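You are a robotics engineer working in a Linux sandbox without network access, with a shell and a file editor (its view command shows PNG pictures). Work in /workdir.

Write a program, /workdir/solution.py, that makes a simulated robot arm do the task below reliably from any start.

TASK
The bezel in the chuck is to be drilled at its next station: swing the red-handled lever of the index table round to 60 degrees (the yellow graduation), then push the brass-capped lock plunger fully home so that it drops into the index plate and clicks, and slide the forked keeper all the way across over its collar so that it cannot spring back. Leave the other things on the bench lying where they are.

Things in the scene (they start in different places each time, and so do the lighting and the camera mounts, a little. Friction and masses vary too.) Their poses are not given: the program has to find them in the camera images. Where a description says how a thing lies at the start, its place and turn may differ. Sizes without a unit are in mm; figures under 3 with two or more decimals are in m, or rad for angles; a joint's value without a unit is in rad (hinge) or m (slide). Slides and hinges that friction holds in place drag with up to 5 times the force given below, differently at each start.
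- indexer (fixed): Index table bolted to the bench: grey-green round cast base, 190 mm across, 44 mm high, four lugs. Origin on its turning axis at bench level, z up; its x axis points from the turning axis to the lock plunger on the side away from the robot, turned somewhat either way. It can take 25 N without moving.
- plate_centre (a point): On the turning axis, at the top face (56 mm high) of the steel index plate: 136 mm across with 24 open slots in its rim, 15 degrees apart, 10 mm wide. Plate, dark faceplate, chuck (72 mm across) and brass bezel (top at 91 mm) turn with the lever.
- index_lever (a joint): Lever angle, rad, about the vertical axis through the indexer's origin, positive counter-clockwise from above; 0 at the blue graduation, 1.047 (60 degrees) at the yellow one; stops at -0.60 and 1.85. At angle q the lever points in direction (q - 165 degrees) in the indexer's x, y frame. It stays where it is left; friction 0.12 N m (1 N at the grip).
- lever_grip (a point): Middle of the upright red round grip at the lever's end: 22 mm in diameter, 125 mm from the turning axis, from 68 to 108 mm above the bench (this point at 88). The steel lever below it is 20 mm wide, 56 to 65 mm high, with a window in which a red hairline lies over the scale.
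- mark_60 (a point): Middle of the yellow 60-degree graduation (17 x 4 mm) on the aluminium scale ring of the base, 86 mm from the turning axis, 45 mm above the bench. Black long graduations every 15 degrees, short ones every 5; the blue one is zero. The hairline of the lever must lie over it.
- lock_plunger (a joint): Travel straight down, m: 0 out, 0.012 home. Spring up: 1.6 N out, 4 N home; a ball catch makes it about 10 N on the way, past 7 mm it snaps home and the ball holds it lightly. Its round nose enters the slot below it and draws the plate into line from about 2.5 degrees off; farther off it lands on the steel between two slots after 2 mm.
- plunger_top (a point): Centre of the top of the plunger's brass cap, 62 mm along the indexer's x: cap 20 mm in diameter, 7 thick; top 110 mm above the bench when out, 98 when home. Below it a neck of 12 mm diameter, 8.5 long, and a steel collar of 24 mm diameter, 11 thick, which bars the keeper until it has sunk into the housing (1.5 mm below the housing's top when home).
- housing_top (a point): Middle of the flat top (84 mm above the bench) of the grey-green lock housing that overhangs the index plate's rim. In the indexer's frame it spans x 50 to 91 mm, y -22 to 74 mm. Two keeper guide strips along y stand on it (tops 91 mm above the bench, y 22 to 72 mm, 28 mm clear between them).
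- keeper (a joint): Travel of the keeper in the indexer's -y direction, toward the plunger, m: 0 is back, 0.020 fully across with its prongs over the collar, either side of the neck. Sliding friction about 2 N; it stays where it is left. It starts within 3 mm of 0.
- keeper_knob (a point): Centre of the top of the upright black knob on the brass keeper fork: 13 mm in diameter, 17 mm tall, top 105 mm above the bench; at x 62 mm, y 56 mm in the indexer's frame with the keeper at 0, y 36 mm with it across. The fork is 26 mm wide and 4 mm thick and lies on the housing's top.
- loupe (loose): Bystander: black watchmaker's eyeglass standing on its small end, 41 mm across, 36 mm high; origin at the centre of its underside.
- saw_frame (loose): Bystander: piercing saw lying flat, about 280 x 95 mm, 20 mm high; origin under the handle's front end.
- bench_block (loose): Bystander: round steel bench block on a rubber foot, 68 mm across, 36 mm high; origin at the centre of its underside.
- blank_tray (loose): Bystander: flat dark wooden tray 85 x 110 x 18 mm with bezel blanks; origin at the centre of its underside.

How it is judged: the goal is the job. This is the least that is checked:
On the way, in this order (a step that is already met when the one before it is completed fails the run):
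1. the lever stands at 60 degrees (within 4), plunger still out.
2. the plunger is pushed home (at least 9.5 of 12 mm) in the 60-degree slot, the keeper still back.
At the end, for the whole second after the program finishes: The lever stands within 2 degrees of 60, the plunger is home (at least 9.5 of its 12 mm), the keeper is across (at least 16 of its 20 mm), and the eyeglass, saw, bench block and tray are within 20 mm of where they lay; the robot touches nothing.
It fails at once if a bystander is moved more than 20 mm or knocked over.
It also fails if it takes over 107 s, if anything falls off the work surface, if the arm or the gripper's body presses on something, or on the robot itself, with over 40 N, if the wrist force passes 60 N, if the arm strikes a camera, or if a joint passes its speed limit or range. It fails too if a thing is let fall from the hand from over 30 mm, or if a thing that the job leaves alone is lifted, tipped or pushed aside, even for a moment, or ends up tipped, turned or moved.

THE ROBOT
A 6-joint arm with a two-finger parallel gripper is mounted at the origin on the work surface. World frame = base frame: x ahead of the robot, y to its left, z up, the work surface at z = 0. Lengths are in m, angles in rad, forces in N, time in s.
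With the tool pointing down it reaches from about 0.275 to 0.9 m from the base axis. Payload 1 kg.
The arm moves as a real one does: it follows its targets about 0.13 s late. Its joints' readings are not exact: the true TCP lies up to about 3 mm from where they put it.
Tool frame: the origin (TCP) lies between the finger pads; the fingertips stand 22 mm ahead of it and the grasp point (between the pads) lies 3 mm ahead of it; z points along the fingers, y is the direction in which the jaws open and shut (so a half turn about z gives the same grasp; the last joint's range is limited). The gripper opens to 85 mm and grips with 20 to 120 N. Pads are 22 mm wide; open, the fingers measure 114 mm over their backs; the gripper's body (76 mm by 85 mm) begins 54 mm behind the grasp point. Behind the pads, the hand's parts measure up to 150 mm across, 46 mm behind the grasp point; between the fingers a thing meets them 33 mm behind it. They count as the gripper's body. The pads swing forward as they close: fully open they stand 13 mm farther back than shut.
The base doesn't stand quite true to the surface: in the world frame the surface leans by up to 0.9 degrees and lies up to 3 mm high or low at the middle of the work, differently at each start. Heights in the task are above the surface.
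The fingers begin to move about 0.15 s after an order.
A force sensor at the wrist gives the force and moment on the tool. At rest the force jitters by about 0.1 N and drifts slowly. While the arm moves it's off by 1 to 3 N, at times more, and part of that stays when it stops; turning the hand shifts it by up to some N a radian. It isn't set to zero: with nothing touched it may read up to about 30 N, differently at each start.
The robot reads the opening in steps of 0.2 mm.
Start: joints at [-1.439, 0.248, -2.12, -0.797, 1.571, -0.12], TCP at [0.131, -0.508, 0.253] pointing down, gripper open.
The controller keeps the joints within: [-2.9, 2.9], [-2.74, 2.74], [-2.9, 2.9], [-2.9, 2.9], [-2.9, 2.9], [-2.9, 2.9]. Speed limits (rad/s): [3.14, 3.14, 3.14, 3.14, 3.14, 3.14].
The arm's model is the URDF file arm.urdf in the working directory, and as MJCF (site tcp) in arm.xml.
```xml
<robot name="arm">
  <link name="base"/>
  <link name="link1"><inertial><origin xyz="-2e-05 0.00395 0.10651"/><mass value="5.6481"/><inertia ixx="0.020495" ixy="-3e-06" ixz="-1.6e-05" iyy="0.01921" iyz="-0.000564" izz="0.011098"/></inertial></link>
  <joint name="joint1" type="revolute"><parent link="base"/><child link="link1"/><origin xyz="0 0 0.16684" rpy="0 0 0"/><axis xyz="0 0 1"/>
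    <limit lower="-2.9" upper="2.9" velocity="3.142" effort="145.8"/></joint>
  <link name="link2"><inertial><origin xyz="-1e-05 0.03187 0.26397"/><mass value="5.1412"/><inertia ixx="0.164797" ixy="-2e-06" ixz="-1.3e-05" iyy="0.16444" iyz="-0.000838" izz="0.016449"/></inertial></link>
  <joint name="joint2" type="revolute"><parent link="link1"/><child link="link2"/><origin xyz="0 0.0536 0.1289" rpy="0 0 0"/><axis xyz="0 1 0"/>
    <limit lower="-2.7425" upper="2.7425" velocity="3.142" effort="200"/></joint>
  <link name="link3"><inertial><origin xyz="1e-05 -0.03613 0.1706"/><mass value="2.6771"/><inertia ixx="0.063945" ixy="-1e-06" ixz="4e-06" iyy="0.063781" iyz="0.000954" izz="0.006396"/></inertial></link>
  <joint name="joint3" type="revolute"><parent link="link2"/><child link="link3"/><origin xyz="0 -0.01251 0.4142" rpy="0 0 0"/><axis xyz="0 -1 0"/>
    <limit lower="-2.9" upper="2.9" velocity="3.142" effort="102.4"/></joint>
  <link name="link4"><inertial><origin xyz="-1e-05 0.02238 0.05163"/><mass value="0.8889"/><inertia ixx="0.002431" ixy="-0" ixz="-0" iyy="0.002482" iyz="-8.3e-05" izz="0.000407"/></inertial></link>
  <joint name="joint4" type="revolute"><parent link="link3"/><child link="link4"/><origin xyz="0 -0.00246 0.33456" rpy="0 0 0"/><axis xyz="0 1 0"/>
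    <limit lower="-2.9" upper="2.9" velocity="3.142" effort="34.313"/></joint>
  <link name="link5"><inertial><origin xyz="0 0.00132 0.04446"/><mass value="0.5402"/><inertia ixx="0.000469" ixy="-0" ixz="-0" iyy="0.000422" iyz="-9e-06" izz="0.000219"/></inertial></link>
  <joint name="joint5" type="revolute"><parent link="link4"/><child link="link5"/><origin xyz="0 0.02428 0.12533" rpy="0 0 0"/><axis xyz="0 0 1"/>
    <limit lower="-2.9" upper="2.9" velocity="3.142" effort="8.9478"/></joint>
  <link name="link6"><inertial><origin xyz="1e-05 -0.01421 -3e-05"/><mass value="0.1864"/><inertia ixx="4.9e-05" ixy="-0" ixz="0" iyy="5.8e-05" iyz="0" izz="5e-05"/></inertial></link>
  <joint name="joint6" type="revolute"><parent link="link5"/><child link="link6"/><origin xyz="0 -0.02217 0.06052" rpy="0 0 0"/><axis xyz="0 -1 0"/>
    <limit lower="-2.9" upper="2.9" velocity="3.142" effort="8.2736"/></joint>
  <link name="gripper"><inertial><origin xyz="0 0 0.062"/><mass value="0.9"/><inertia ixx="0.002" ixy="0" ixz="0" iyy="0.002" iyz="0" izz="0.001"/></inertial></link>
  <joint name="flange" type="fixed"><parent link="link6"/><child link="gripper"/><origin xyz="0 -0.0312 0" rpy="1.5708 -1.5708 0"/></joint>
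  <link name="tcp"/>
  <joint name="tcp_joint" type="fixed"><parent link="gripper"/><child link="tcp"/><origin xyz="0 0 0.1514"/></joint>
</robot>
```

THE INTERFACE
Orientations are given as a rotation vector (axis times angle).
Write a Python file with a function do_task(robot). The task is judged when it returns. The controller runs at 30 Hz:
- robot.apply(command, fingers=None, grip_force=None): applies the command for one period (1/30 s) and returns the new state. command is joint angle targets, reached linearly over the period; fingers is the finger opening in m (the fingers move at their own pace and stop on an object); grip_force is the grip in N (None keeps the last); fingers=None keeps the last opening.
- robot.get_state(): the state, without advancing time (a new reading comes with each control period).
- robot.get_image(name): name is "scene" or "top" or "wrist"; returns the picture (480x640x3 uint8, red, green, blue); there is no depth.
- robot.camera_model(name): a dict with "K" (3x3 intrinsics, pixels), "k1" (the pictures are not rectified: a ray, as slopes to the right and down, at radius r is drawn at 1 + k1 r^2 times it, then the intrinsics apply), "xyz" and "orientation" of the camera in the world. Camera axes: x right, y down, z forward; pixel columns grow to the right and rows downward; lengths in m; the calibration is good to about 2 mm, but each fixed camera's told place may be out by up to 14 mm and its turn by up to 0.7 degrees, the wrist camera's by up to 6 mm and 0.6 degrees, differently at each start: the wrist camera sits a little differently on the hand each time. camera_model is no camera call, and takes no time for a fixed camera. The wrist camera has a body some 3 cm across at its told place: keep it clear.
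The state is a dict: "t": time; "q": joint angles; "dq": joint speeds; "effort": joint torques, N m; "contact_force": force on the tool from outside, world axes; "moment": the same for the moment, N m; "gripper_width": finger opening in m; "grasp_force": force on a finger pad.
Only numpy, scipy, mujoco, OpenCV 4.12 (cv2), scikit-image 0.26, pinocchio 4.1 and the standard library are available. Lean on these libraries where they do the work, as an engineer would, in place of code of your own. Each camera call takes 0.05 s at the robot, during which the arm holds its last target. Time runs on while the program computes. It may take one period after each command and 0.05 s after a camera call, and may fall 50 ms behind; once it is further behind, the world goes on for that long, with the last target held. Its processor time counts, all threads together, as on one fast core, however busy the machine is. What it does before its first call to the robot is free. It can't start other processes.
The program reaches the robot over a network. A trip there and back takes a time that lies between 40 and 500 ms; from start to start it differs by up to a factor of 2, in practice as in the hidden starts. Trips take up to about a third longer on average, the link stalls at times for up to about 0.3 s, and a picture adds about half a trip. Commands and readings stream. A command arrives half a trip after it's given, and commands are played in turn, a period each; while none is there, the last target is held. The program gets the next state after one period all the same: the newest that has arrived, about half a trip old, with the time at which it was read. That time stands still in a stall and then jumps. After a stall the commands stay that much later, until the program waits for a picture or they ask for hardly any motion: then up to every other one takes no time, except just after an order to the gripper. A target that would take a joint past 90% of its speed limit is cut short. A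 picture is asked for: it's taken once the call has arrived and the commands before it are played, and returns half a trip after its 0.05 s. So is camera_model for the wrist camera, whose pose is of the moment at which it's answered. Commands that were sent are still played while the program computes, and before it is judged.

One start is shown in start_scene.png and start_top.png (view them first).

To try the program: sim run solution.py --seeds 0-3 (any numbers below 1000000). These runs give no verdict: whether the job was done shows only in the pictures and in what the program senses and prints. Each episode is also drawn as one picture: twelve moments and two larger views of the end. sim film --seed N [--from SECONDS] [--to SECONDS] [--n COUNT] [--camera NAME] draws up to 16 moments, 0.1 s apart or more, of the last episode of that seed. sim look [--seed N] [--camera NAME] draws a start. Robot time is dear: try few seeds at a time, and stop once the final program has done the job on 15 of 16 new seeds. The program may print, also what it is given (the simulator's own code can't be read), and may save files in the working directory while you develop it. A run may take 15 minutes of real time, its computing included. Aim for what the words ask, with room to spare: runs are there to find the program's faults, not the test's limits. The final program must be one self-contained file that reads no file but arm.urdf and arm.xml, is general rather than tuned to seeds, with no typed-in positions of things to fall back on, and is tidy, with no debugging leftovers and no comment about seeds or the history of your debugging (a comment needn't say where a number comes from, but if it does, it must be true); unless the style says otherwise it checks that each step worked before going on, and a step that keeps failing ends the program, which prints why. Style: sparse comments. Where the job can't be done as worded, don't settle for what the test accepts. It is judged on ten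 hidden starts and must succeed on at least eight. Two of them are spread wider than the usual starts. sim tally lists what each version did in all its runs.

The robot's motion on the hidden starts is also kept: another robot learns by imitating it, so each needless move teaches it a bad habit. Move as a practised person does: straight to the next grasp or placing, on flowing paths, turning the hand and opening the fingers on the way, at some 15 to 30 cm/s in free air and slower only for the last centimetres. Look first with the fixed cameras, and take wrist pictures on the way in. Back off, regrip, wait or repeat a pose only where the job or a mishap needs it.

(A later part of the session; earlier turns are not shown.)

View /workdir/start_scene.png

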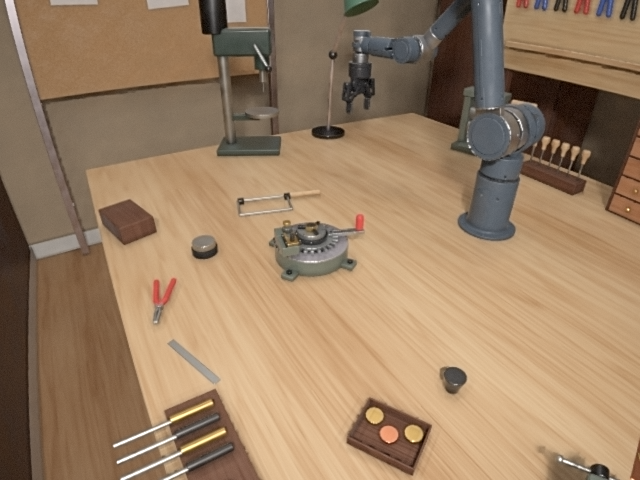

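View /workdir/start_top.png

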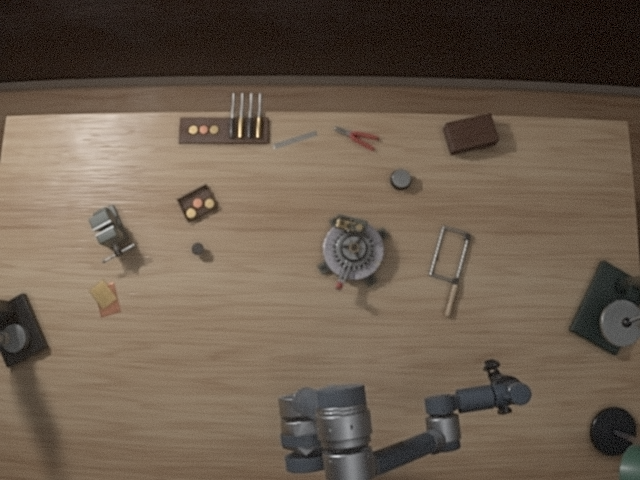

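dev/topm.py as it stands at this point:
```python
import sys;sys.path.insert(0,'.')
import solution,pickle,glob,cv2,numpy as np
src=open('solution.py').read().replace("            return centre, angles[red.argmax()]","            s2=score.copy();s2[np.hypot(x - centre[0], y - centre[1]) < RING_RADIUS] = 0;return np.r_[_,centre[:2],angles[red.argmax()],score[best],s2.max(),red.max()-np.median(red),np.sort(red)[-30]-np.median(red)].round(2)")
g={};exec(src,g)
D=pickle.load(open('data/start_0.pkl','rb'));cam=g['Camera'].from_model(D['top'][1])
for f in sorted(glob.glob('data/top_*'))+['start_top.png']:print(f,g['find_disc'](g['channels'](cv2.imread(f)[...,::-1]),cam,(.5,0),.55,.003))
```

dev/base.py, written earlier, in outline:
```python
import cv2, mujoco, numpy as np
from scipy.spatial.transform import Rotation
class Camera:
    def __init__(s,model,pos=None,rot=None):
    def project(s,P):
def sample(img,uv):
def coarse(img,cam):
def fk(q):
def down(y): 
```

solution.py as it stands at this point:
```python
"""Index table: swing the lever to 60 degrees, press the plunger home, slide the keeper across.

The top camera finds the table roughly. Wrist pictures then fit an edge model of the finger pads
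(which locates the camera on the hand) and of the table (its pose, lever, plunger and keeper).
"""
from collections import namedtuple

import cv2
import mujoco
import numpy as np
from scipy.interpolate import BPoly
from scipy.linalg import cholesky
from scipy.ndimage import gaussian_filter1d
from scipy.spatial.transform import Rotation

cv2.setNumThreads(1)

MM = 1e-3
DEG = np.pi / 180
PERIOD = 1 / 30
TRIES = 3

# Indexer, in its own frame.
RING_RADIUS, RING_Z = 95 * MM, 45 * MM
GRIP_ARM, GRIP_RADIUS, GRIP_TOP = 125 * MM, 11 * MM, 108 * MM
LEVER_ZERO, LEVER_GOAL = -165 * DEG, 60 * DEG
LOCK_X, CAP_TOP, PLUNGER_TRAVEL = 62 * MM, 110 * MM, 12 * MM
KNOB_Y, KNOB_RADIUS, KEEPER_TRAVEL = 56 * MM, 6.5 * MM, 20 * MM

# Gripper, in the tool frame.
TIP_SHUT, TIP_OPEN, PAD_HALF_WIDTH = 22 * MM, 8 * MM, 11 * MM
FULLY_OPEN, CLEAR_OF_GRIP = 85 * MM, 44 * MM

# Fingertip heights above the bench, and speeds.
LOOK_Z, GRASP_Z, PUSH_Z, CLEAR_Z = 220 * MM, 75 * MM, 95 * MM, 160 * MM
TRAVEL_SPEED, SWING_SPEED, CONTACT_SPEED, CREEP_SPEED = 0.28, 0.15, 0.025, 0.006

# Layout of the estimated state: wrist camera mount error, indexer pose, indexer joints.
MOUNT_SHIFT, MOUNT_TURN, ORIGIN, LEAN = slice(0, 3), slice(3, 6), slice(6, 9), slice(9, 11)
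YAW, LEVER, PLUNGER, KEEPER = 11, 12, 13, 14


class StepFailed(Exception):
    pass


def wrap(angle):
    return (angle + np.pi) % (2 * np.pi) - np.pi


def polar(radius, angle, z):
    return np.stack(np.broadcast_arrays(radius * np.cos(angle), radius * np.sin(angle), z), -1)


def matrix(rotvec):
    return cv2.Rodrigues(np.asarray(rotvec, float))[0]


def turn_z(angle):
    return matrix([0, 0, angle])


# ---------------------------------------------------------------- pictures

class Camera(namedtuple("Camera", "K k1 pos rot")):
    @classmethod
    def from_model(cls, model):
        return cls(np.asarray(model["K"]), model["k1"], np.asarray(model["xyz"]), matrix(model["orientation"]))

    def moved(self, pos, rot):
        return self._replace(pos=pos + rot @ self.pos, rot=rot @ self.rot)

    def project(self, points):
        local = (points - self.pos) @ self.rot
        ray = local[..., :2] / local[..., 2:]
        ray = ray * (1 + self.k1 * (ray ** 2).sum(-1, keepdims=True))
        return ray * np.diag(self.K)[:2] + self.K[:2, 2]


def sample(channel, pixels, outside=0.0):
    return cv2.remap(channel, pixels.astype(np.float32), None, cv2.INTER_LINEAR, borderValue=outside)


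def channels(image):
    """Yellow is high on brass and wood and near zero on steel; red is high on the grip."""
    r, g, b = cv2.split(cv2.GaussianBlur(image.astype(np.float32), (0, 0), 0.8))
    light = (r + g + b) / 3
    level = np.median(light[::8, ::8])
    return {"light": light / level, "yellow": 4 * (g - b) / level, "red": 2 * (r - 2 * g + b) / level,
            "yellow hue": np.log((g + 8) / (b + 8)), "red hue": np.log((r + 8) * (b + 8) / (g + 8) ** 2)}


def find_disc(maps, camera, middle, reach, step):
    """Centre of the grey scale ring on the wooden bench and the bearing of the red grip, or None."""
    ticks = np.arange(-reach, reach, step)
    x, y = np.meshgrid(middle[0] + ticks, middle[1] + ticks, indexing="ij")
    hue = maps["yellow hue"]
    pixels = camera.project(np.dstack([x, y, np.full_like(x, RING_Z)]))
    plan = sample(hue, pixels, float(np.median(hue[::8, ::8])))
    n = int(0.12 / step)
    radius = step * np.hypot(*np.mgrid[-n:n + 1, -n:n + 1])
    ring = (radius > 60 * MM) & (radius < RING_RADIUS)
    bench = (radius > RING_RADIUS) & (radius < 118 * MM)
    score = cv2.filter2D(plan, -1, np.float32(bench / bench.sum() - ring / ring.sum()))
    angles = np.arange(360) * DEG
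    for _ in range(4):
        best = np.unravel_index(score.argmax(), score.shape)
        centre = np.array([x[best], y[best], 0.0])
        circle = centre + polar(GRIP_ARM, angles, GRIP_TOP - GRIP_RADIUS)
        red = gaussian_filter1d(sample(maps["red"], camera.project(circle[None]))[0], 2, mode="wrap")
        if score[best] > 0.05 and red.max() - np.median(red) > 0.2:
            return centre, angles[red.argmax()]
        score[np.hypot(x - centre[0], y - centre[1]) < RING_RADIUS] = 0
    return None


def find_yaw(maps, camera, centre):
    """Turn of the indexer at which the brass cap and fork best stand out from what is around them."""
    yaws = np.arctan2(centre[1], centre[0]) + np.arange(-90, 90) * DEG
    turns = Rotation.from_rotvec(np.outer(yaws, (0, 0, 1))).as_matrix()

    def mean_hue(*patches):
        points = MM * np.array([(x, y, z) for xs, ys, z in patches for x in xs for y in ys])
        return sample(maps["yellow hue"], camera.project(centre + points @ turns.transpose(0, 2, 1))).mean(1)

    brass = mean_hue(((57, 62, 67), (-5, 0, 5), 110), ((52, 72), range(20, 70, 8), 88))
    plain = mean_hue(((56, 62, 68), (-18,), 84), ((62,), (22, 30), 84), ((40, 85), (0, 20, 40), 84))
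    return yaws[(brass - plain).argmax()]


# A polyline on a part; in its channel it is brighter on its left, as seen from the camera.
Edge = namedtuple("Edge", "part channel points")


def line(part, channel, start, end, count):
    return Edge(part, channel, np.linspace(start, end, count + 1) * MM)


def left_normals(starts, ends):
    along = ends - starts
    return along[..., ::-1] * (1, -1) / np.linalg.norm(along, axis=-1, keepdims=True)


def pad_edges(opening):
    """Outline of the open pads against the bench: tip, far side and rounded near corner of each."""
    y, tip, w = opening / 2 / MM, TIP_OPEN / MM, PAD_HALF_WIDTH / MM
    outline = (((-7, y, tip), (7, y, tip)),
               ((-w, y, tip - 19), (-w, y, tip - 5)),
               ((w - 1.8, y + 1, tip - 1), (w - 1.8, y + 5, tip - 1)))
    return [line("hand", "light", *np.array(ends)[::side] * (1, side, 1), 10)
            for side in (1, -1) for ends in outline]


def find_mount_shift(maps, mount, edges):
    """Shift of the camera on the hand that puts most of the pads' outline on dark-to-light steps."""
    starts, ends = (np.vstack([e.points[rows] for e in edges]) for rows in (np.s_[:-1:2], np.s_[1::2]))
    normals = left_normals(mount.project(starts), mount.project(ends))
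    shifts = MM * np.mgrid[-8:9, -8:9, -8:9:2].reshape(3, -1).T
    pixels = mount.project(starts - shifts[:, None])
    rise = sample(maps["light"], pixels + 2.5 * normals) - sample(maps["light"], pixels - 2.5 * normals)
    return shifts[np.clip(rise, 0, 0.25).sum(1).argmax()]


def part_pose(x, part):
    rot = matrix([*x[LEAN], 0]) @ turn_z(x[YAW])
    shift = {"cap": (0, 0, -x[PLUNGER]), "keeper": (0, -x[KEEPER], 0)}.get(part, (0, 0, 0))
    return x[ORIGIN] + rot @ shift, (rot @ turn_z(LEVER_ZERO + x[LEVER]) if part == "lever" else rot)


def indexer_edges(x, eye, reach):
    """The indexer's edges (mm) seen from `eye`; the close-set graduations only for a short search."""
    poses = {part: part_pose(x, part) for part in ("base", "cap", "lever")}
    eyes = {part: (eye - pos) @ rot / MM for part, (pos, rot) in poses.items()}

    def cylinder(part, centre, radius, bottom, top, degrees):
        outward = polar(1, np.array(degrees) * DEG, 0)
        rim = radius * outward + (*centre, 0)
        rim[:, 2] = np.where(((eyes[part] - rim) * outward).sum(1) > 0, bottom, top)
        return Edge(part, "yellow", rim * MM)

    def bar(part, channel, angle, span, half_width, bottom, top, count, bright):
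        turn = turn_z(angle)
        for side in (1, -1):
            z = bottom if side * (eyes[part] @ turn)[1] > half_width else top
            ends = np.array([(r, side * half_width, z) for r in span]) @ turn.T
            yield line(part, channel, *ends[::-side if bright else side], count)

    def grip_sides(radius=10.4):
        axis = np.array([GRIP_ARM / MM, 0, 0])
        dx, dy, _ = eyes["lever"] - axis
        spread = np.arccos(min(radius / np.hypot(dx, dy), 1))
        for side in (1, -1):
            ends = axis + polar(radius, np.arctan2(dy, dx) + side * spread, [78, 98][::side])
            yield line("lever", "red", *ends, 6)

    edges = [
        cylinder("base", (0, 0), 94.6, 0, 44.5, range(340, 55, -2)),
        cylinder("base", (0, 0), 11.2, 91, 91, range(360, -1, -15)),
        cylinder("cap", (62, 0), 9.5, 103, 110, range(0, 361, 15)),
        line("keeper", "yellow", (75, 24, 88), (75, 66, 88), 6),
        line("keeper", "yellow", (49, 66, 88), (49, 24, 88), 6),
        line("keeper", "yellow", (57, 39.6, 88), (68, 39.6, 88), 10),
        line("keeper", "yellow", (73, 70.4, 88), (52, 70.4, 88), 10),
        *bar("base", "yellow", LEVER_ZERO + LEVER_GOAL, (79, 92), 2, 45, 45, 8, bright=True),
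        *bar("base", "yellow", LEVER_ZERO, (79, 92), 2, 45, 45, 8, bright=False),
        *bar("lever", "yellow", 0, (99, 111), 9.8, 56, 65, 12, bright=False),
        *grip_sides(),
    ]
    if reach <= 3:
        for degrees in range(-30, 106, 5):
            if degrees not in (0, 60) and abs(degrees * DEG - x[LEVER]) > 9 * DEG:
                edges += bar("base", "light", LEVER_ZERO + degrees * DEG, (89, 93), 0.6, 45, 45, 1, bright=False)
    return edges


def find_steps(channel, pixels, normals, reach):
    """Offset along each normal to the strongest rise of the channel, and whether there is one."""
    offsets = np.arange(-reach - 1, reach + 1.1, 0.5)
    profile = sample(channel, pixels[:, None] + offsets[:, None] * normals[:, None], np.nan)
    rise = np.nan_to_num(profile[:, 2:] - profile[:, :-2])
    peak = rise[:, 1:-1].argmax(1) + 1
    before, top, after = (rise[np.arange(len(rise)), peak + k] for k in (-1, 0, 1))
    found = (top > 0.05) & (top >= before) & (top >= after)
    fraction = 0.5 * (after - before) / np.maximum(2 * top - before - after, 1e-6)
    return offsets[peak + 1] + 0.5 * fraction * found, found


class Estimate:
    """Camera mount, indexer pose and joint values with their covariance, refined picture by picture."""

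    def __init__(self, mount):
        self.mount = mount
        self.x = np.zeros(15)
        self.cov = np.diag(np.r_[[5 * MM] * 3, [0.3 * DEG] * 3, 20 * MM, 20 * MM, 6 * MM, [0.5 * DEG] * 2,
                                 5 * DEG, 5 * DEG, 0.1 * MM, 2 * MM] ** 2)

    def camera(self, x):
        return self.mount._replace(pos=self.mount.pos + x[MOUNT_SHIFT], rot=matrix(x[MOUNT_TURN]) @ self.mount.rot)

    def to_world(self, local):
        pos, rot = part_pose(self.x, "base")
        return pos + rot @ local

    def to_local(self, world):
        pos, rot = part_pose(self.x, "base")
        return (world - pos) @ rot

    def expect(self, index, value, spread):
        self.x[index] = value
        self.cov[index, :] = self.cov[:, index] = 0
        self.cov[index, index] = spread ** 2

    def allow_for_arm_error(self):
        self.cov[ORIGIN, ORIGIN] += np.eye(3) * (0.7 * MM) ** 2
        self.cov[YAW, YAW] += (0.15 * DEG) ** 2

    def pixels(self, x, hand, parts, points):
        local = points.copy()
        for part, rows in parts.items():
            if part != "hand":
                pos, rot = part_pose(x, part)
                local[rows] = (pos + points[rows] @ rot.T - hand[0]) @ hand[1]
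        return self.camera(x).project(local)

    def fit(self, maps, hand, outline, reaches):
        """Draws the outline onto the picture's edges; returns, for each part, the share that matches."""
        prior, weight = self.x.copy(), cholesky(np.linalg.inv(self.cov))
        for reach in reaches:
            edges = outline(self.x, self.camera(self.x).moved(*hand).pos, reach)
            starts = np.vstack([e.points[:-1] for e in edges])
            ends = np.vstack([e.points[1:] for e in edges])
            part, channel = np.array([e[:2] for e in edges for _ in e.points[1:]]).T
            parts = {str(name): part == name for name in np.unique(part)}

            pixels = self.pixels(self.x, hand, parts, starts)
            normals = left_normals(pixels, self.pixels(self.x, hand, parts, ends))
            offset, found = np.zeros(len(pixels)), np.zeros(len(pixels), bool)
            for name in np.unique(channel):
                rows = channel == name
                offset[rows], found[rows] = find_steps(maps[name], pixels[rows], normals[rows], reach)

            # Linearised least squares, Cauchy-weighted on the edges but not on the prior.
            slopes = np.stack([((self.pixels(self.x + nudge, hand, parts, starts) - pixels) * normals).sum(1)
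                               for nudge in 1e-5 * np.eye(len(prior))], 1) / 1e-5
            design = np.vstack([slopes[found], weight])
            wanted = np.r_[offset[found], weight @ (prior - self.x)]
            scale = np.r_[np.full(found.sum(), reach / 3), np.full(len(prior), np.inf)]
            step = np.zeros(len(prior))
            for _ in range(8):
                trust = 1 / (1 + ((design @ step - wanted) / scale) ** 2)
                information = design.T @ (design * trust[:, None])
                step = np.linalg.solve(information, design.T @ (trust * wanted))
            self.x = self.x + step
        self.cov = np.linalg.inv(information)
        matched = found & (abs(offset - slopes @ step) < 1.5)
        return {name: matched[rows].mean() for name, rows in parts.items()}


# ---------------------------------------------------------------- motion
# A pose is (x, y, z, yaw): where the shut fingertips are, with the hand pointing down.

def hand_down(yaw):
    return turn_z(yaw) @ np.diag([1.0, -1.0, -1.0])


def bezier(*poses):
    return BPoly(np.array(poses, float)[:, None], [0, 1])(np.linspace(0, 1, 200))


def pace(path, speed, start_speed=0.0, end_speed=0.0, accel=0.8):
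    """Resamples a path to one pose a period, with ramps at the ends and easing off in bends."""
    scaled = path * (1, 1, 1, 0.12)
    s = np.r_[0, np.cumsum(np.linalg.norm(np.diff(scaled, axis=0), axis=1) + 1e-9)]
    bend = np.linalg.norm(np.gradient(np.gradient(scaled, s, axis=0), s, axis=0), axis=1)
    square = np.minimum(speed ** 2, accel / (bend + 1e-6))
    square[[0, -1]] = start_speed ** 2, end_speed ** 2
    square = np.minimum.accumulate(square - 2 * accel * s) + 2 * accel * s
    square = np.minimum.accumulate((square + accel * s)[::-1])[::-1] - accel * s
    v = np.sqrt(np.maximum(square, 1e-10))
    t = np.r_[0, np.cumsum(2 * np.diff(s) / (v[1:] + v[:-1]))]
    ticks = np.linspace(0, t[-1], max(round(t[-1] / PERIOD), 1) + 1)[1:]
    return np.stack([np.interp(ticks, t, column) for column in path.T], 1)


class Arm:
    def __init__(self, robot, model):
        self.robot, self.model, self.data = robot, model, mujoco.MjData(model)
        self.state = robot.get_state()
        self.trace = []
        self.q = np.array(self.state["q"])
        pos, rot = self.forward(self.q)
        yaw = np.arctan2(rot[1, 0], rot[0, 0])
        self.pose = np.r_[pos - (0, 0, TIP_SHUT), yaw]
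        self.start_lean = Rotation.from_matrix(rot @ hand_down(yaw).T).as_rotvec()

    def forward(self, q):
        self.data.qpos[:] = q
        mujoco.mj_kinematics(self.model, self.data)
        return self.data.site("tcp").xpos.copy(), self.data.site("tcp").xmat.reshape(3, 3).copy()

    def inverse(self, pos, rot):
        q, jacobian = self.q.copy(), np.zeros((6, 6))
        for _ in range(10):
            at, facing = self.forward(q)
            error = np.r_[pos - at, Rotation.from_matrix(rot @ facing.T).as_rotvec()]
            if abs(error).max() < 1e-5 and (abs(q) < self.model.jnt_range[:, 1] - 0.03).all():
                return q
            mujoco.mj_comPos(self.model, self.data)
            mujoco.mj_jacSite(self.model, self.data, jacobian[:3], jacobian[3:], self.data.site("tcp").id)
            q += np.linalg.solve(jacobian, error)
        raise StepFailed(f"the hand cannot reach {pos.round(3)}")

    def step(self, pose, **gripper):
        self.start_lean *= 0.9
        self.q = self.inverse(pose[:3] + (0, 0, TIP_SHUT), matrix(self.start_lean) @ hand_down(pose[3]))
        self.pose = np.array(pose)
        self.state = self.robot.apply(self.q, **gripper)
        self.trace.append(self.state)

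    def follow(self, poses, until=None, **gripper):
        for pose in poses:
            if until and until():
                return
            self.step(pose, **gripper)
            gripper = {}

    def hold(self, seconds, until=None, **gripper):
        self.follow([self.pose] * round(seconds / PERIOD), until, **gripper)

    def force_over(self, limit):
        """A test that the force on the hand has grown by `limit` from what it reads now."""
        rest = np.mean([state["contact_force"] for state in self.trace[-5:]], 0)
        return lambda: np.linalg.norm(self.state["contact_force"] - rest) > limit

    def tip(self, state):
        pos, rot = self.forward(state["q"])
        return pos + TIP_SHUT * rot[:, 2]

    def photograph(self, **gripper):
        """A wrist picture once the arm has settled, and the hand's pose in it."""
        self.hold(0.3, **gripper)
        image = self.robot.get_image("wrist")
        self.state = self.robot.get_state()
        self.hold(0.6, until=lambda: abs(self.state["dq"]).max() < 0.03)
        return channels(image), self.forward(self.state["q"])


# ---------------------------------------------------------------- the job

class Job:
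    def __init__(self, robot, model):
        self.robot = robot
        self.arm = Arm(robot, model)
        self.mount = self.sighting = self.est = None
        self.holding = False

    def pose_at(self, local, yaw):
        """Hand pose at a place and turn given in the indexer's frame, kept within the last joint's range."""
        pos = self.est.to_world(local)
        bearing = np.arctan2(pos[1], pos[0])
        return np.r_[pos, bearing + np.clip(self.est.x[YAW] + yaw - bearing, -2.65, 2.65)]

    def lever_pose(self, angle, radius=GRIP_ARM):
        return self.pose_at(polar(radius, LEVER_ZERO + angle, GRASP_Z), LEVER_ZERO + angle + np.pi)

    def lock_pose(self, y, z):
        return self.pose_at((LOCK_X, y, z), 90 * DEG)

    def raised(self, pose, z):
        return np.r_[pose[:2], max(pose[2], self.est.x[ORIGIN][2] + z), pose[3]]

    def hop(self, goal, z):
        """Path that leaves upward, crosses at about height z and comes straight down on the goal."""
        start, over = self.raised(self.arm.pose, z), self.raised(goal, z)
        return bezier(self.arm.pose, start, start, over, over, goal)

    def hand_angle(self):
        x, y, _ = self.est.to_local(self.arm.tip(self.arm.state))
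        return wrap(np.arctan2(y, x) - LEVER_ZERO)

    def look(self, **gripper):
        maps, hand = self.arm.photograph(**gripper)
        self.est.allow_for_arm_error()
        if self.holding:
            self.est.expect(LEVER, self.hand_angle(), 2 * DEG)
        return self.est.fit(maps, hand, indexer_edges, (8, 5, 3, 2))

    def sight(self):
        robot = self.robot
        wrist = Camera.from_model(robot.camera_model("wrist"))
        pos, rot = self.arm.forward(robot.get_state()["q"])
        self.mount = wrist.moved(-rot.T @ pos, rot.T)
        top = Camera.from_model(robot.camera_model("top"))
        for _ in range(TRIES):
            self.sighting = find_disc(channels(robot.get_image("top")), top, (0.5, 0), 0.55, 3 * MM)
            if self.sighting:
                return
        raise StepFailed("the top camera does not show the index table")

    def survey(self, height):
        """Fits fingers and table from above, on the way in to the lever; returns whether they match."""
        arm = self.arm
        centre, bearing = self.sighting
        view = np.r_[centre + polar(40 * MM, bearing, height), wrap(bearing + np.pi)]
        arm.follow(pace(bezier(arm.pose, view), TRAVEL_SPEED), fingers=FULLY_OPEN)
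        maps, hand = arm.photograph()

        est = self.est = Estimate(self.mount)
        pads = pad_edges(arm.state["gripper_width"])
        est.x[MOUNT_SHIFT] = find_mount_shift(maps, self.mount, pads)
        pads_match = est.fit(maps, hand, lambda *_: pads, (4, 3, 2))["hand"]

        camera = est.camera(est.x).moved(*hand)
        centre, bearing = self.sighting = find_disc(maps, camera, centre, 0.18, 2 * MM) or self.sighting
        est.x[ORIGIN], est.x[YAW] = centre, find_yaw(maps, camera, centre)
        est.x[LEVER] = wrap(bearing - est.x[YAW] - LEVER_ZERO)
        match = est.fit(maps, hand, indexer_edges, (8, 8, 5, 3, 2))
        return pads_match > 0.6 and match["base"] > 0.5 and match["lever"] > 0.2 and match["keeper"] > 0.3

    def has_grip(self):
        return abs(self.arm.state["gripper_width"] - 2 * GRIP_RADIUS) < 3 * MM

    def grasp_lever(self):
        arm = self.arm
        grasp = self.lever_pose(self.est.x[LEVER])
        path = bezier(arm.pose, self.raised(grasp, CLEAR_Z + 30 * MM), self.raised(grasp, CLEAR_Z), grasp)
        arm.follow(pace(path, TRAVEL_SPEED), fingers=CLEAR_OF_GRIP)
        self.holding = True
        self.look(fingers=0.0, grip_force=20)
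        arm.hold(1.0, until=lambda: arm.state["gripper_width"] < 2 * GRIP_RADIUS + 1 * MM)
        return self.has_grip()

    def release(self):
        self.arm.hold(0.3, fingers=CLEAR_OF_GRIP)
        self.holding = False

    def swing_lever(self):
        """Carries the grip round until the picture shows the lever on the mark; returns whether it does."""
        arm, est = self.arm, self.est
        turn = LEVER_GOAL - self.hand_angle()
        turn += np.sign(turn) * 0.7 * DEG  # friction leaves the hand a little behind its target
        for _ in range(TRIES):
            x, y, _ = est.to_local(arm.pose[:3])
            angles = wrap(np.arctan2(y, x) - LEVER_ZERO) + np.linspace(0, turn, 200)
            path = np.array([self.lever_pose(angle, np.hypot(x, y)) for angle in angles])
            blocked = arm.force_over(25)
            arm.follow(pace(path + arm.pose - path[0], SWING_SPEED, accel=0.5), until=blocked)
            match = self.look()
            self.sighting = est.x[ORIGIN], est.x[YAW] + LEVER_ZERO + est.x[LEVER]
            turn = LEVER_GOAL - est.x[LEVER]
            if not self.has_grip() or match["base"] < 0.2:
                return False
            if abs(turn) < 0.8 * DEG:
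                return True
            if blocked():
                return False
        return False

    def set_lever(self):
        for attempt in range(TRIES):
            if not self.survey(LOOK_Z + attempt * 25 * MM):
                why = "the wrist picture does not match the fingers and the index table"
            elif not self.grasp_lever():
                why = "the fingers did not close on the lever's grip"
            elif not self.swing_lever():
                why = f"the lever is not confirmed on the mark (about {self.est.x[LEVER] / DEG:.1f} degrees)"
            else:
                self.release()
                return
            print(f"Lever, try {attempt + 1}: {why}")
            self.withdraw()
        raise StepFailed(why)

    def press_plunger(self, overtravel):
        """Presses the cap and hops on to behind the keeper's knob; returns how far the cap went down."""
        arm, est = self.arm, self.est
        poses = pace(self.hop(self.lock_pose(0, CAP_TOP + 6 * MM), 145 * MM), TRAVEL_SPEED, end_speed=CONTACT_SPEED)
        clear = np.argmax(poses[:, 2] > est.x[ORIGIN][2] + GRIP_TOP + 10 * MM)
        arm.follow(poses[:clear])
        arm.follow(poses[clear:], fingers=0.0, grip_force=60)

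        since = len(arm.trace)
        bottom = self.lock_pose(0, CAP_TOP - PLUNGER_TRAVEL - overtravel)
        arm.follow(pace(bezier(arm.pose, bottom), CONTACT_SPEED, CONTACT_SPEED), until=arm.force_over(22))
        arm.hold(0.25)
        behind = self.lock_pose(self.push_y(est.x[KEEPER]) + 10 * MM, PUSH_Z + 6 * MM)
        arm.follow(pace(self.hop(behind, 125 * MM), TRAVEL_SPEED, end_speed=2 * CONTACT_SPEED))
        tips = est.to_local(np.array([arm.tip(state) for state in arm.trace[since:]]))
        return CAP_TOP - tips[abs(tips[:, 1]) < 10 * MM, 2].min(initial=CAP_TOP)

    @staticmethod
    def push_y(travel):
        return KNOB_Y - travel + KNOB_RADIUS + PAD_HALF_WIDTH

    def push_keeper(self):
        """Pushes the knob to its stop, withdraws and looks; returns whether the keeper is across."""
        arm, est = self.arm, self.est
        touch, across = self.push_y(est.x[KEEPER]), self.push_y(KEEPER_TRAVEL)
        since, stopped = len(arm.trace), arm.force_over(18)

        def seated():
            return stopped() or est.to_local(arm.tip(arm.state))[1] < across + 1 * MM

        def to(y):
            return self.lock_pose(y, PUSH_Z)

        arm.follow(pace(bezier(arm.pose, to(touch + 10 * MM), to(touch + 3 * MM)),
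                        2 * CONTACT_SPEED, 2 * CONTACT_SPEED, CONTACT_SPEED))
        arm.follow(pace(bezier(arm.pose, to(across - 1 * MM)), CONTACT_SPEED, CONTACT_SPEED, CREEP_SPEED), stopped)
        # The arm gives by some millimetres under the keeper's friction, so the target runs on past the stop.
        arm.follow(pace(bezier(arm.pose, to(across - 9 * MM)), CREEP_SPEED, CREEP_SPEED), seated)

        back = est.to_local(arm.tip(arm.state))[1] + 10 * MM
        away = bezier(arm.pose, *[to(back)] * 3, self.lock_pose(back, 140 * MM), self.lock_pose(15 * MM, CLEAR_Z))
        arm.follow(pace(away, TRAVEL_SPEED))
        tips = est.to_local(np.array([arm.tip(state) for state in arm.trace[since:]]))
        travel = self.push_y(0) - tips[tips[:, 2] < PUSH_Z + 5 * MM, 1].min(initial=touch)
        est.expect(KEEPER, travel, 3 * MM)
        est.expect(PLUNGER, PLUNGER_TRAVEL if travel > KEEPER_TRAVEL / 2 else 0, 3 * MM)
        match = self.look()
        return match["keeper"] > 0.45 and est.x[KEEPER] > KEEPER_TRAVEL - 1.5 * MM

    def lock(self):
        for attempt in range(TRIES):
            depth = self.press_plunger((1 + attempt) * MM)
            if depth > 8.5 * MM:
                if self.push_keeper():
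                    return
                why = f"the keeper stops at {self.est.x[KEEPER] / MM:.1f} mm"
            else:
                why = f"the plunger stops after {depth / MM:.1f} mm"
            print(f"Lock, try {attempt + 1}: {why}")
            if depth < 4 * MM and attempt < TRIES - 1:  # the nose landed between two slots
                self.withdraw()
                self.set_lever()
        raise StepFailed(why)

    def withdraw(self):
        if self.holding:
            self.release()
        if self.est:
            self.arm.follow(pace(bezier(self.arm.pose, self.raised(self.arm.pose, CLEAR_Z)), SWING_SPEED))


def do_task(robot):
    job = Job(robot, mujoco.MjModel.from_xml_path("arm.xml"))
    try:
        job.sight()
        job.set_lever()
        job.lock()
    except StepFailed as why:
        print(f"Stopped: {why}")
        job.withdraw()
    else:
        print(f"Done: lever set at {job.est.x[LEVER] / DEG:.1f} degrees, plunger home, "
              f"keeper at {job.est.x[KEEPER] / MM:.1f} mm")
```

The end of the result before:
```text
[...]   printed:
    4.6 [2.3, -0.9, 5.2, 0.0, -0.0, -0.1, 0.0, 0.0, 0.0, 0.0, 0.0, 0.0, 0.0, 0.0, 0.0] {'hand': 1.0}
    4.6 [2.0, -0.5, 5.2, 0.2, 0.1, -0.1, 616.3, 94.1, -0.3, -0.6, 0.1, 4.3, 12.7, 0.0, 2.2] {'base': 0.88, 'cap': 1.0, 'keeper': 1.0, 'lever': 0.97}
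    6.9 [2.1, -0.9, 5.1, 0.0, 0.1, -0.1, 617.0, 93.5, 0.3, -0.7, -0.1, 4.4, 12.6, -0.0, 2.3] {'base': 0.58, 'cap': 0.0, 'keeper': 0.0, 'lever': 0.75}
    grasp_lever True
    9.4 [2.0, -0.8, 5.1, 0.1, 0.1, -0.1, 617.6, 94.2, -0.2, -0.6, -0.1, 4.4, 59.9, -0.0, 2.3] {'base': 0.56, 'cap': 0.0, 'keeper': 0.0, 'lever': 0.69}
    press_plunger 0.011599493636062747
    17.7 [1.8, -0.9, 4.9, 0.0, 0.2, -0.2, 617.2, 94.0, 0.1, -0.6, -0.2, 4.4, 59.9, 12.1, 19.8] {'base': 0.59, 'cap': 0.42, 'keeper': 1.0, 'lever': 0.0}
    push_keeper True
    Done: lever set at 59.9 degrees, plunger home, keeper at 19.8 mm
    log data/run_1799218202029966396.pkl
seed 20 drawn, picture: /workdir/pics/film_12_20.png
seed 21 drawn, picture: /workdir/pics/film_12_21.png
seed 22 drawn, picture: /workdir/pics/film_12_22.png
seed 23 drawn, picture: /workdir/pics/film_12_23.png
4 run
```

```bash
cd /workdir; python - <<'E'
s=open('solution.py').read()
s=s.replace('''"yellow hue": np.log((g + 8) / (b + 8)), "red hue": np.log((r + 8) * (b + 8) / (g + 8) ** 2)}''','''"warmth": np.log((r + 8) / (b + 8))}''')
s=s.replace('maps["yellow hue"]','maps["warmth"]').replace("hue = maps","warmth = maps").replace("sample(hue, pixels, float(np.median(hue[","sample(warmth, pixels, float(np.median(warmth[").replace("mean_hue","mean_warmth")
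s=s.replace("Yellow is high on brass and wood and near zero on steel; red is high on the grip.","Yellow and warmth are high on brass and wood and low on steel; red is high on the grip.")
s=s.replace("score[best] > 0.05 and red.max() - np.median(red) > 0.2","score[best] > 0.08 and red.max() - np.median(red) > 0.15")
open('solution.py','w').write(s)
E
python dev/topm.py | awk '{print $(NF-3),$(NF-2)}' | tr '\n' ';'
cat > dev/stat.py <<'E'
import sys;sys.path.insert(0,'.');sys.path.insert(0,'dev')
from solution import *
from base import fk
import pickle
np.set_printoptions(precision=1,suppress=True,linewidth=200)
for f in sys.argv[1:]:
    D=pickle.load(open(f,'rb'));L=D['log'];M={m[0]:m for m in D['mark']};x=M['press_plunger'][2];pos,rot=part_pose(x,'base')
    P=np.array([(lambda p,R:(p+R[:,2]*.022-pos)@rot*1e3)(*fk(s['q'])) for q,s,_ in L]);F=np.array([s['contact_force'] for q,s,_ in L])@rot
    i=M['press_plunger'][1];k=M['push_keeper'][1];F0=F[i+25];F=F-F0
    b=i+np.argmin(np.where(abs(P[i:,1])<10,P[i:,2],999));over=(P[b:k+30,1]>30)&(P[b:k+30,1]<73)&(np.arange(b,k+30)<k+18)&(P[b:k+30,2]>102)
    e=k+np.argmin(np.where(P[k:,2]<98,P[k:,1],999));up=e+np.argmax(P[e:,2]>99)
    print(f[-10:],'bottom',P[b],'F',F[b-3:b+6,2].max().round(1),'clear',P[b:k+30][over,2].min().round(1),'stop',P[e],'Fy',F[k:,1].max().round(1),'rise',P[up],F[up])
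    c,st=D['cams']['wrist'];p,R=fk(st['q']);mount=Camera.from_model(c).moved(-R.T@p,R.T);e=Estimate(mount);x=D['mark'][1][2];n,im,j=D['pics'][1];hand=fk(L[j][1]['q'])
    cam=e.camera(x).moved(*hand);maps=channels(im);c,a=find_disc(maps,cam,x[6:9],.18,.002);y=find_yaw(maps,cam,c);print('    init err',(c-x[6:9])*1e3,round((y-x[11])/DEG,1),round(wrap(a-x[11]-x[12]-LEVER_ZERO)/DEG,1))
E
echo; python dev/stat.py data/run_*
cat solution.py dev/rec.py > dev/f1.py; cat >> dev/f1.py <<'E'
# faults: first grasp aimed 25 deg off; first press 8 mm short
_g=Job.grasp_lever;_p=Job.press_plunger;_n=dict(g=0,p=0)
def g2(s):
    _n['g']+=1
    if _n['g']==1: s.est.x[LEVER]+=30*DEG
    return _g(s)
def p2(s,o):
    _n['p']+=1
    return _p(s,-6*MM if _n['p']==1 else o)
Job.grasp_lever=g2;Job.press_plunger=p2
E
cat solution.py dev/rec.py > dev/f2.py; cat >> dev/f2.py <<'E'
# fault: lever knocked 6 deg off after it was checked
_s=Job.swing_lever;_n=dict(s=0)
def s2(s):
    r=_s(s);_n['s']+=1
    if _n['s']==1: s.arm.follow(pace(bezier(s.arm.pose,s.lever_pose(54*DEG)),.05));s.arm.hold(.3)
    return r
Job.swing_lever=s2
E
mv data/run_* data/old; sim run dev/f1.py --seeds 24 | grep -v '^ *[0-9]'; sim run dev/f2.py --seeds 25| grep -v '^ *[0-9]'
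```

```text
0.21 0.12;0.19 0.11;0.18 0.14;0.19 0.12;0.2 0.13;0.18 0.12;0.23 0.13;0.22 0.14;0.2 0.13;0.21 0.16;0.22 0.13;0.22 0.13;0.2 0.12;0.22 0.13;0.21 0.15;0.16 0.12;0.21 0.13;0.19 0.13;0.16 0.1;0.2 0.13;0.2 0.14;0.2 0.12;0.19 0.14;0.22 0.12;0.18 0.11;0.19 0.1;0.2 0.11;0.22 0.11;0.18 0.11;0.2 0.13;0.19 0.11;0.2 0.13;0.18 0.12;0.19 0.12;0.21 0.13;0.22 0.12;0.23 0.13;0.21 0.11;0.18 0.13;0.23 0.14;0.21 0.13;0.19 0.14;0.18 0.1;
985659.pkl bottom [62.3 -0.3 99. ] F 12.2 clear 122.6 stop [63.3 53.9 95.2] Fy 12.0 rise [ 60.9  54.1 102.6] [ 1.  -0.  -1.3]
    init err [2. 2. 5.] 2.1 -0.5
004377.pkl bottom [63.8 -0.  99. ] F 8.3 clear 124.6 stop [62.3 54.1 94.9] Fy 11.8 rise [ 58.2  54.  100.7] [ 1.1  4.8 -5. ]
    init err [2.  0.  3.2] 1.6 -1.6
151724.pkl bottom [62.6 -0.2 97.7] F 7.8 clear 119.4 stop [62.7 54.  95.1] Fy 11.1 rise [ 60.7  58.1 101.4] [ 0.8  1.3 -0.6]
    init err [2. 0. 4.] 3.4 -1.2
416531.pkl bottom [62.6  0.5 97.6] F 1.4 clear 123.6 stop [60.1 54.  94.2] Fy 14.3 rise [63.2 59.7 99.2] [ 1.4  1.4 -0.5]
    init err [2.  0.  1.4] 2.3 -1.1
122671.pkl bottom [63.4 -0.3 98.5] F 7.2 clear 121.1 stop [62.  54.5 95.1] Fy 13.4 rise [ 59.9  59.5 102.4] [ 0.8  1.8 -1.2]
    init err [0.  0.  1.9] -0.2 -0.7
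966396.pkl bottom [63.4 -0.  98.4] F 2.6 clear 121.4 stop [62.5 54.5 95.2] Fy 11.7 rise [ 59.8  58.9 103.2] [-0.1 -0.4 -1. ]
    init err [0.  0.  0.3] -0.6 -1.0
seed 24: ran (33.43 s, 0.05 s of it while the program computed)
  peaks (forces smoothed over 0.04 s; joint_speed as a share of its limit): {'wrist_N': 15.54, 'joint_speed': 0.45}
  printed:
    grasp_lever False
    Lever, try 1: the fingers did not close on the lever's grip
    grasp_lever True
    press_plunger 0.002851297179900375
    Lock, try 1: the plunger stops after 2.9 mm
    grasp_lever True
    press_plunger 0.012133324159205164
    push_keeper True
    Done: lever set at 59.5 degrees, plunger home, keeper at 19.7 mm
    log data/run_1799218305599422933.pkl
seed 24 drawn, picture: /workdir/pics/film_13_24.png
seed 25: stopped at 12.29 s: the force at the wrist passed 60 N (12.29 s)
  peaks (forces smoothed over 0.04 s; joint_speed as a share of its limit): {'wrist_N': 60.43, 'joint_speed': 0.34}
  printed:
    grasp_lever True
    log data/run_1799218331738685721.pkl
seed 25 drawn, picture: /workdir/pics/film_14_25.png
```

```bash
cd /workdir; python - <<'E'
s=open('solution.py').read()
def rep(a,b):
    global s
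    assert s.count(a)==1,a
    s=s.replace(a,b)
rep("TRAVEL_SPEED, SWING_SPEED, CONTACT_SPEED, CREEP_SPEED = 0.28, 0.15, 0.025, 0.006",
"TRAVEL_SPEED, SWING_SPEED, APPROACH_SPEED = 0.28, 0.15, 0.04\nPRESS_SPEED, SLIDE_SPEED, CREEP_SPEED = 0.009, 0.017, 0.006")
rep('''    def force_over(self''','''    def lean_on(self, goal, speed, lead, until):
        """Pushes straight on to the goal; returns whether the target got there.

        Force readings come too late to stop a blocked push, so the force is bounded by keeping
        the target within `lead` of where the fingertips were last read.
        """
        start, length = self.pose, np.linalg.norm((goal - self.pose)[:3])
        way = (goal - start) / length
        done = 0.0
        for _ in range(round((length / speed + 1.5) / PERIOD)):
            if done >= length or until():
                break
            reached = max((self.tip(self.state) - start[:3]) @ way[:3], 0)
            done = min(done + speed * PERIOD, max(reached + lead, done), length)
            self.step(start + done * way)
        return done >= length

    def force_over(self''')
rep("145 * MM), TRAVEL_SPEED, end_speed=CONTACT_SPEED)","145 * MM), TRAVEL_SPEED, end_speed=APPROACH_SPEED)")
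rep('''        since = len(arm.trace)
        bottom = self.lock_pose(0, CAP_TOP - PLUNGER_TRAVEL - overtravel)
        arm.follow(pace(bezier(arm.pose, bottom), CONTACT_SPEED, CONTACT_SPEED), until=arm.force_over(22))
        arm.hold(0.25)
''','''        since, blocked = len(arm.trace), arm.force_over(24)
        arm.follow(pace(bezier(arm.pose, self.lock_pose(0, CAP_TOP)), APPROACH_SPEED, APPROACH_SPEED, PRESS_SPEED))
        if arm.lean_on(self.lock_pose(0, CAP_TOP - PLUNGER_TRAVEL - overtravel), PRESS_SPEED, 6.5 * MM, blocked):
            arm.hold(0.15)
''')
rep("TRAVEL_SPEED, end_speed=2 * CONTACT_SPEED))","TRAVEL_SPEED, end_speed=APPROACH_SPEED))")
a=s.index("        arm.follow(pace(bezier(arm.pose, to(touch + 10");b=s.index("        back = est")
s=s[:a]+'''        approach = bezier(arm.pose, to(touch + 10 * MM), to(touch + 1 * MM))
        arm.follow(pace(approach, APPROACH_SPEED, APPROACH_SPEED, SLIDE_SPEED))
        # The arm gives by some millimetres under the keeper's friction, so the target runs on past the stop.
        if arm.lean_on(to(across - 1 * MM), SLIDE_SPEED, 14 * MM, stopped):
            arm.lean_on(to(across - 9 * MM), CREEP_SPEED, 8 * MM, seated)

'''+s[b:]
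rep("len(arm.trace), arm.force_over(18)","len(arm.trace), arm.force_over(20)")
rep("            if depth < 4 * MM and","            if depth < 4.5 * MM and")
open('solution.py','w').write(s)
E
tail -6 dev/f2.py > /tmp/f2; sed -n '/^# fault/,$p' dev/f2.py > /tmp/f2; cat solution.py dev/rec.py /tmp/f2 > dev/f2.py
cat solution.py dev/rec.py > dev/f3.py; cat >> dev/f3.py <<'E'
# fault: plunger is out although the press reported home
_p=Job.press_plunger;_n=dict(p=0)
def p2(s,o):
    _n['p']+=1
    if _n['p']>1: return _p(s,o)
    _p(s,-11*MM);return .012
Job.press_plunger=p2
E
mv data/run_* data/old; sim run dev/f2.py --seeds 25| grep -v '^ *[0-9]'; sim run dev/f3.py --seeds 2 | grep -v '^ *[0-9]'; python dev/plot.py $(ls data/run_*|head -1) | tail -75
```

```text
seed 25: ran (28.75 s, 0.05 s of it while the program computed)
  peaks (forces smoothed over 0.04 s; joint_speed as a share of its limit): {'wrist_N': 45.59, 'joint_speed': 0.34}
  printed:
    grasp_lever True
    press_plunger 0.002714103781096544
    Lock, try 1: the plunger stops after 2.7 mm
    grasp_lever True
    press_plunger 0.012619140883780675
    push_keeper True
    Done: lever set at 60.1 degrees, plunger home, keeper at 19.7 mm
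    log data/run_1799218430189117414.pkl
seed 25 drawn, picture: /workdir/pics/film_15_25.png
seed 2: ran (24.09 s)
  peaks (forces smoothed over 0.04 s; joint_speed as a share of its limit): {'wrist_N': 39.33, 'joint_speed': 0.35}
  printed:
    grasp_lever True
    press_plunger 0.0007138463983802773
    push_keeper False
    Lock, try 1: the keeper stops at 6.7 mm
    press_plunger 0.012333593704499407
    push_keeper True
    Done: lever set at 60.2 degrees, plunger home, keeper at 19.6 mm
    log data/run_1799218466614236835.pkl
seed 2 drawn, picture: /workdir/pics/film_16_2.png
19.33 [ -31.4 -120.7   74.5] [ -31.5 -121.4   75.5] [-1.4 -2.7  5.9] 21
19.43 [ -31.5 -120.7   76.3] [ -31.5 -121.4   75.5] [-1.5 -2.7  5.8] 21
19.53 [ -31.5 -120.7   85.5] [ -31.5 -120.7   75.2] [ 0.2 -0.9  1.1] 24
19.62 [ -31.  -119.9  102.3] [ -33.2 -119.9   73.1] [-0.5  0.1 -0.3] 37
19.73 [ -27.8 -115.6  118.4] [ -32.  -119.8   73.9] [0.4 0.8 0.3] 44
19.83 [ -20.6 -106.3  129.4] [ -33.5 -120.1   73.3] [ 0.3 -0.3 -1.1] 44
19.93 [ -7.7 -89.6 137.1] [ -33.9 -120.    81.7] [ 0.3  0.4 -1.1] 44
20.02 [  8.8 -68.3 141. ] [ -31.8 -120.3   97.6] [ 0.1  0.7 -0.5] 44
20.12 [ 24.5 -48.2 142.2] [ -28.1 -117.9  114.5] [ 0.1 -0.6  1.3] 44
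20.23 [ 37.7 -31.1 141.7] [ -20.8 -108.7  127.3] [-0.5 -0.7  0.4] 32
20.33 [ 48.6 -17.1 139.6] [ -8.7 -93.  135.5] [-1.3 -0.6 -1.6] 17
20.43 [ 56.8  -6.6 135.5] [  8.3 -72.9 143. ] [0.4 0.3 1.1] 2
20.53 [ 61.1  -1.  127.9] [ 23.  -52.8 143.8] [ 0.  -0.1  0.1] 0
20.63 [ 61.9  -0.  119.5] [ 36.2 -35.3 143.2] [0.2 0.3 0. ] 0
20.73 [ 62.    0.  114.6] [ 46.4 -22.  141.4] [0.5 0.8 0.5] 0
20.83 [ 62.    0.  110.6] [ 55.7 -10.  137.1] [ 0.5  0.2 -0.4] 0
20.93 [ 62.    0.  109.4] [ 59.3  -3.5 128.7] [-0.3  0.3  0.3] 0
21.03 [ 62.    0.  108.5] [ 59.4  -1.5 118.6] [-0.1  0.3 -0.4] 0
21.13 [ 62.    0.  107.6] [ 61.   -1.  114.3] [ 0.  -0.1 -0.1] 0
21.23 [ 62.    0.  106.7] [ 61.6  -0.7 111.1] [-0.1  0.  -0.1] 0
21.33 [ 62.    0.  105.8] [ 62.1  -0.5 109.8] [-0.1 -0.  -0.1] 0
21.43 [ 62.    0.  104.9] [ 62.5  -0.3 109.3] [-0.5  0.   0.7] 0
21.53 [ 62.   0. 104.] [ 62.7  -0.3 108.5] [-0.5 -0.2  0.5] 0
21.63 [ 62.    0.  103.1] [ 62.8  -0.3 107.8] [-2.9 -0.3  3. ] 0
21.73 [ 62.    0.  102.2] [ 62.9  -0.3 107.5] [-6.5 -0.6  7. ] 0
21.83 [ 62.    0.  101.3] [ 63.   -0.3 107.3] [-11.1  -0.9  11.2] 0
21.93 [ 62.    0.  100.6] [ 63.   -0.3 106.9] [-11.9  -1.   12.3] 0
22.02 [62.   0.  99.8] [ 63.   -0.3 105.8] [-10.4  -1.   10.7] 0
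22.12 [62.   0.  98.9] [ 62.9  -0.3 104.5] [-8.8 -0.9  8.7] 0
22.23 [62.  0. 98.] [ 62.9  -0.3 103.2] [-6.7 -0.9  6.6] 0
22.33 [62.   0.  97.1] [ 63.2  -0.2 102.3] [-3.  -0.8  2.9] 0
22.43 [62.   0.  96.2] [ 63.2  -0.2 101.2] [-2.3 -0.8  3.1] 0
22.53 [62.  0. 96.] [63.1 -0.3 99.8] [ 0.4 -1.1  1.4] 0
22.63 [62.  -0.  96.6] [61.9  0.5 97.6] [-0.3 -0.1  0.2] 0
22.73 [ 61.9   0.1 102.9] [62.3  0.3 97.5] [-2.9 -0.2  5.1] 0
22.83 [ 61.8   2.8 113.7] [62.4  0.3 97.4] [-6.3 -0.2  8.8] 0
22.93 [ 61.7  12.5 120.4] [62.4  0.3 97.4] [-6.5 -0.4  8.8] 0
23.02 [ 61.7  31.4 123.7] [62.4  0.3 97.4] [-6.3 -0.3  8.6] 0
23.13 [ 61.7  51.3 124.1] [60.3  0.3 98.5] [-0.1 -0.4 -1.8] 0
23.23 [ 61.8  67.2 122.3] [ 60.1   3.1 108.7] [-0.4 -1.3 -0.1] 0
23.32 [ 61.8  78.4 117.9] [ 61.6  11.3 117.8] [ 0.4 -1.3  0.1] 0
23.43 [ 61.9  82.9 109.7] [ 61.6  30.6 122.5] [-0.  -0.3  0.6] 0
23.53 [ 62.   83.4 102.5] [ 61.3  50.7 124.5] [-0.6  0.2  0.5] 0
23.62 [62.  82.9 98.5] [ 62.8  65.7 125.7] [0.3 0.3 1. ] 0
23.73 [62.  80.1 95.9] [ 61.1  77.8 118.8] [-0.3  0.9  0.5] 0
23.83 [62.  76.3 95.1] [ 60.6  82.4 109.6] [-0.1  0.8  0.2] 0
23.93 [62.  73.8 95. ] [ 61.   82.8 102.8] [-0.2 -0.2 -0.4] 0
24.03 [62.  72.1 95. ] [62.2 82.9 99. ] [-0.2  0.3 -0.2] 0
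24.13 [62.  70.4 95. ] [62.9 82.5 97.5] [-0.   0.5  0.1] 0
24.23 [62.  68.7 95. ] [62.6 78.3 96.2] [-0.2 -0.4 -0. ] 0
24.33 [62. 67. 95.] [62.4 75.  95.5] [-0.2 -0.2 -0. ] 0
24.43 [62.  65.3 95. ] [62.4 73.9 95.3] [-0.2  2.5  0.7] 0
24.53 [62.  63.6 95. ] [62.3 73.8 95.3] [0.1 5.1 1.2] 0
24.63 [62.  61.9 95. ] [62.4 71.7 95.2] [-0.3  5.2  2.8] 0
24.73 [62.  60.2 95. ] [62.5 68.9 95.1] [-1.3  5.2  4.6] 0
24.82 [62.  58.5 95. ] [62.5 66.7 94.7] [-0.3  5.2  4.9] 0
24.93 [62.  56.8 95. ] [62.4 64.2 94.7] [0.5 5.  4.1] 0
25.03 [62.  55.1 95. ] [62.3 62.2 94.8] [1.7 5.  3.1] 0
25.12 [62.  53.4 95. ] [62.3 60.6 94.8] [2.  5.1 2.6] 0
25.23 [62.  52.3 95. ] [62.3 58.7 94.8] [2.4 4.9 2.6] 0
25.33 [62.  51.7 95. ] [62.4 57.  94.8] [2.1 4.9 2.9] 0
25.43 [62.  51.1 95. ] [62.4 55.3 94.8] [2.2 5.  2.7] 0
25.53 [62.  51.2 95. ] [62.4 54.4 94.9] [2.2 6.3 2.5] 0
25.62 [62.  57.4 95.1] [62.3 54.3 94.9] [2.7 7.8 2.2] 0
25.73 [62.  62.4 97.1] [62.3 54.3 94.9] [3.  8.8 1.9] 0
25.82 [ 62.   62.  106.3] [62.3 54.3 95. ] [3.3 9.4 1.8] 0
25.93 [ 62.   55.9 122.4] [62.3 54.3 94.9] [3.2 9.5 1.9] 0
26.03 [ 62.   45.2 138.4] [62.1 54.4 94.9] [4.6 4.1 1.1] 0
26.13 [ 62.   34.2 149. ] [59.6 54.9 93.6] [-0.1  0.1 -1. ] 0
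26.23 [ 62.   24.8 155.3] [ 59.   56.3 101.6] [-0.4  0.9 -1.7] 0
26.32 [ 62.   18.3 158.6] [ 61.1  55.3 118.7] [0.1 1.8 0.5] 0
26.43 [ 62.   15.5 159.8] [ 62.3  46.7 136.4] [-0.5  0.5  0.8] 0
26.53 [ 62.  15. 160.] [ 62.2  35.1 148.4] [0.1 0.  0.1] 0
26.62 [ 62.  15. 160.] [ 62.   26.1 154.2] [-0.  -0.1 -0.3] 0
26.73 [ 62.  15. 160.] [ 61.9  18.7 157.8] [-0.3 -0.4 -0. ] 0
```

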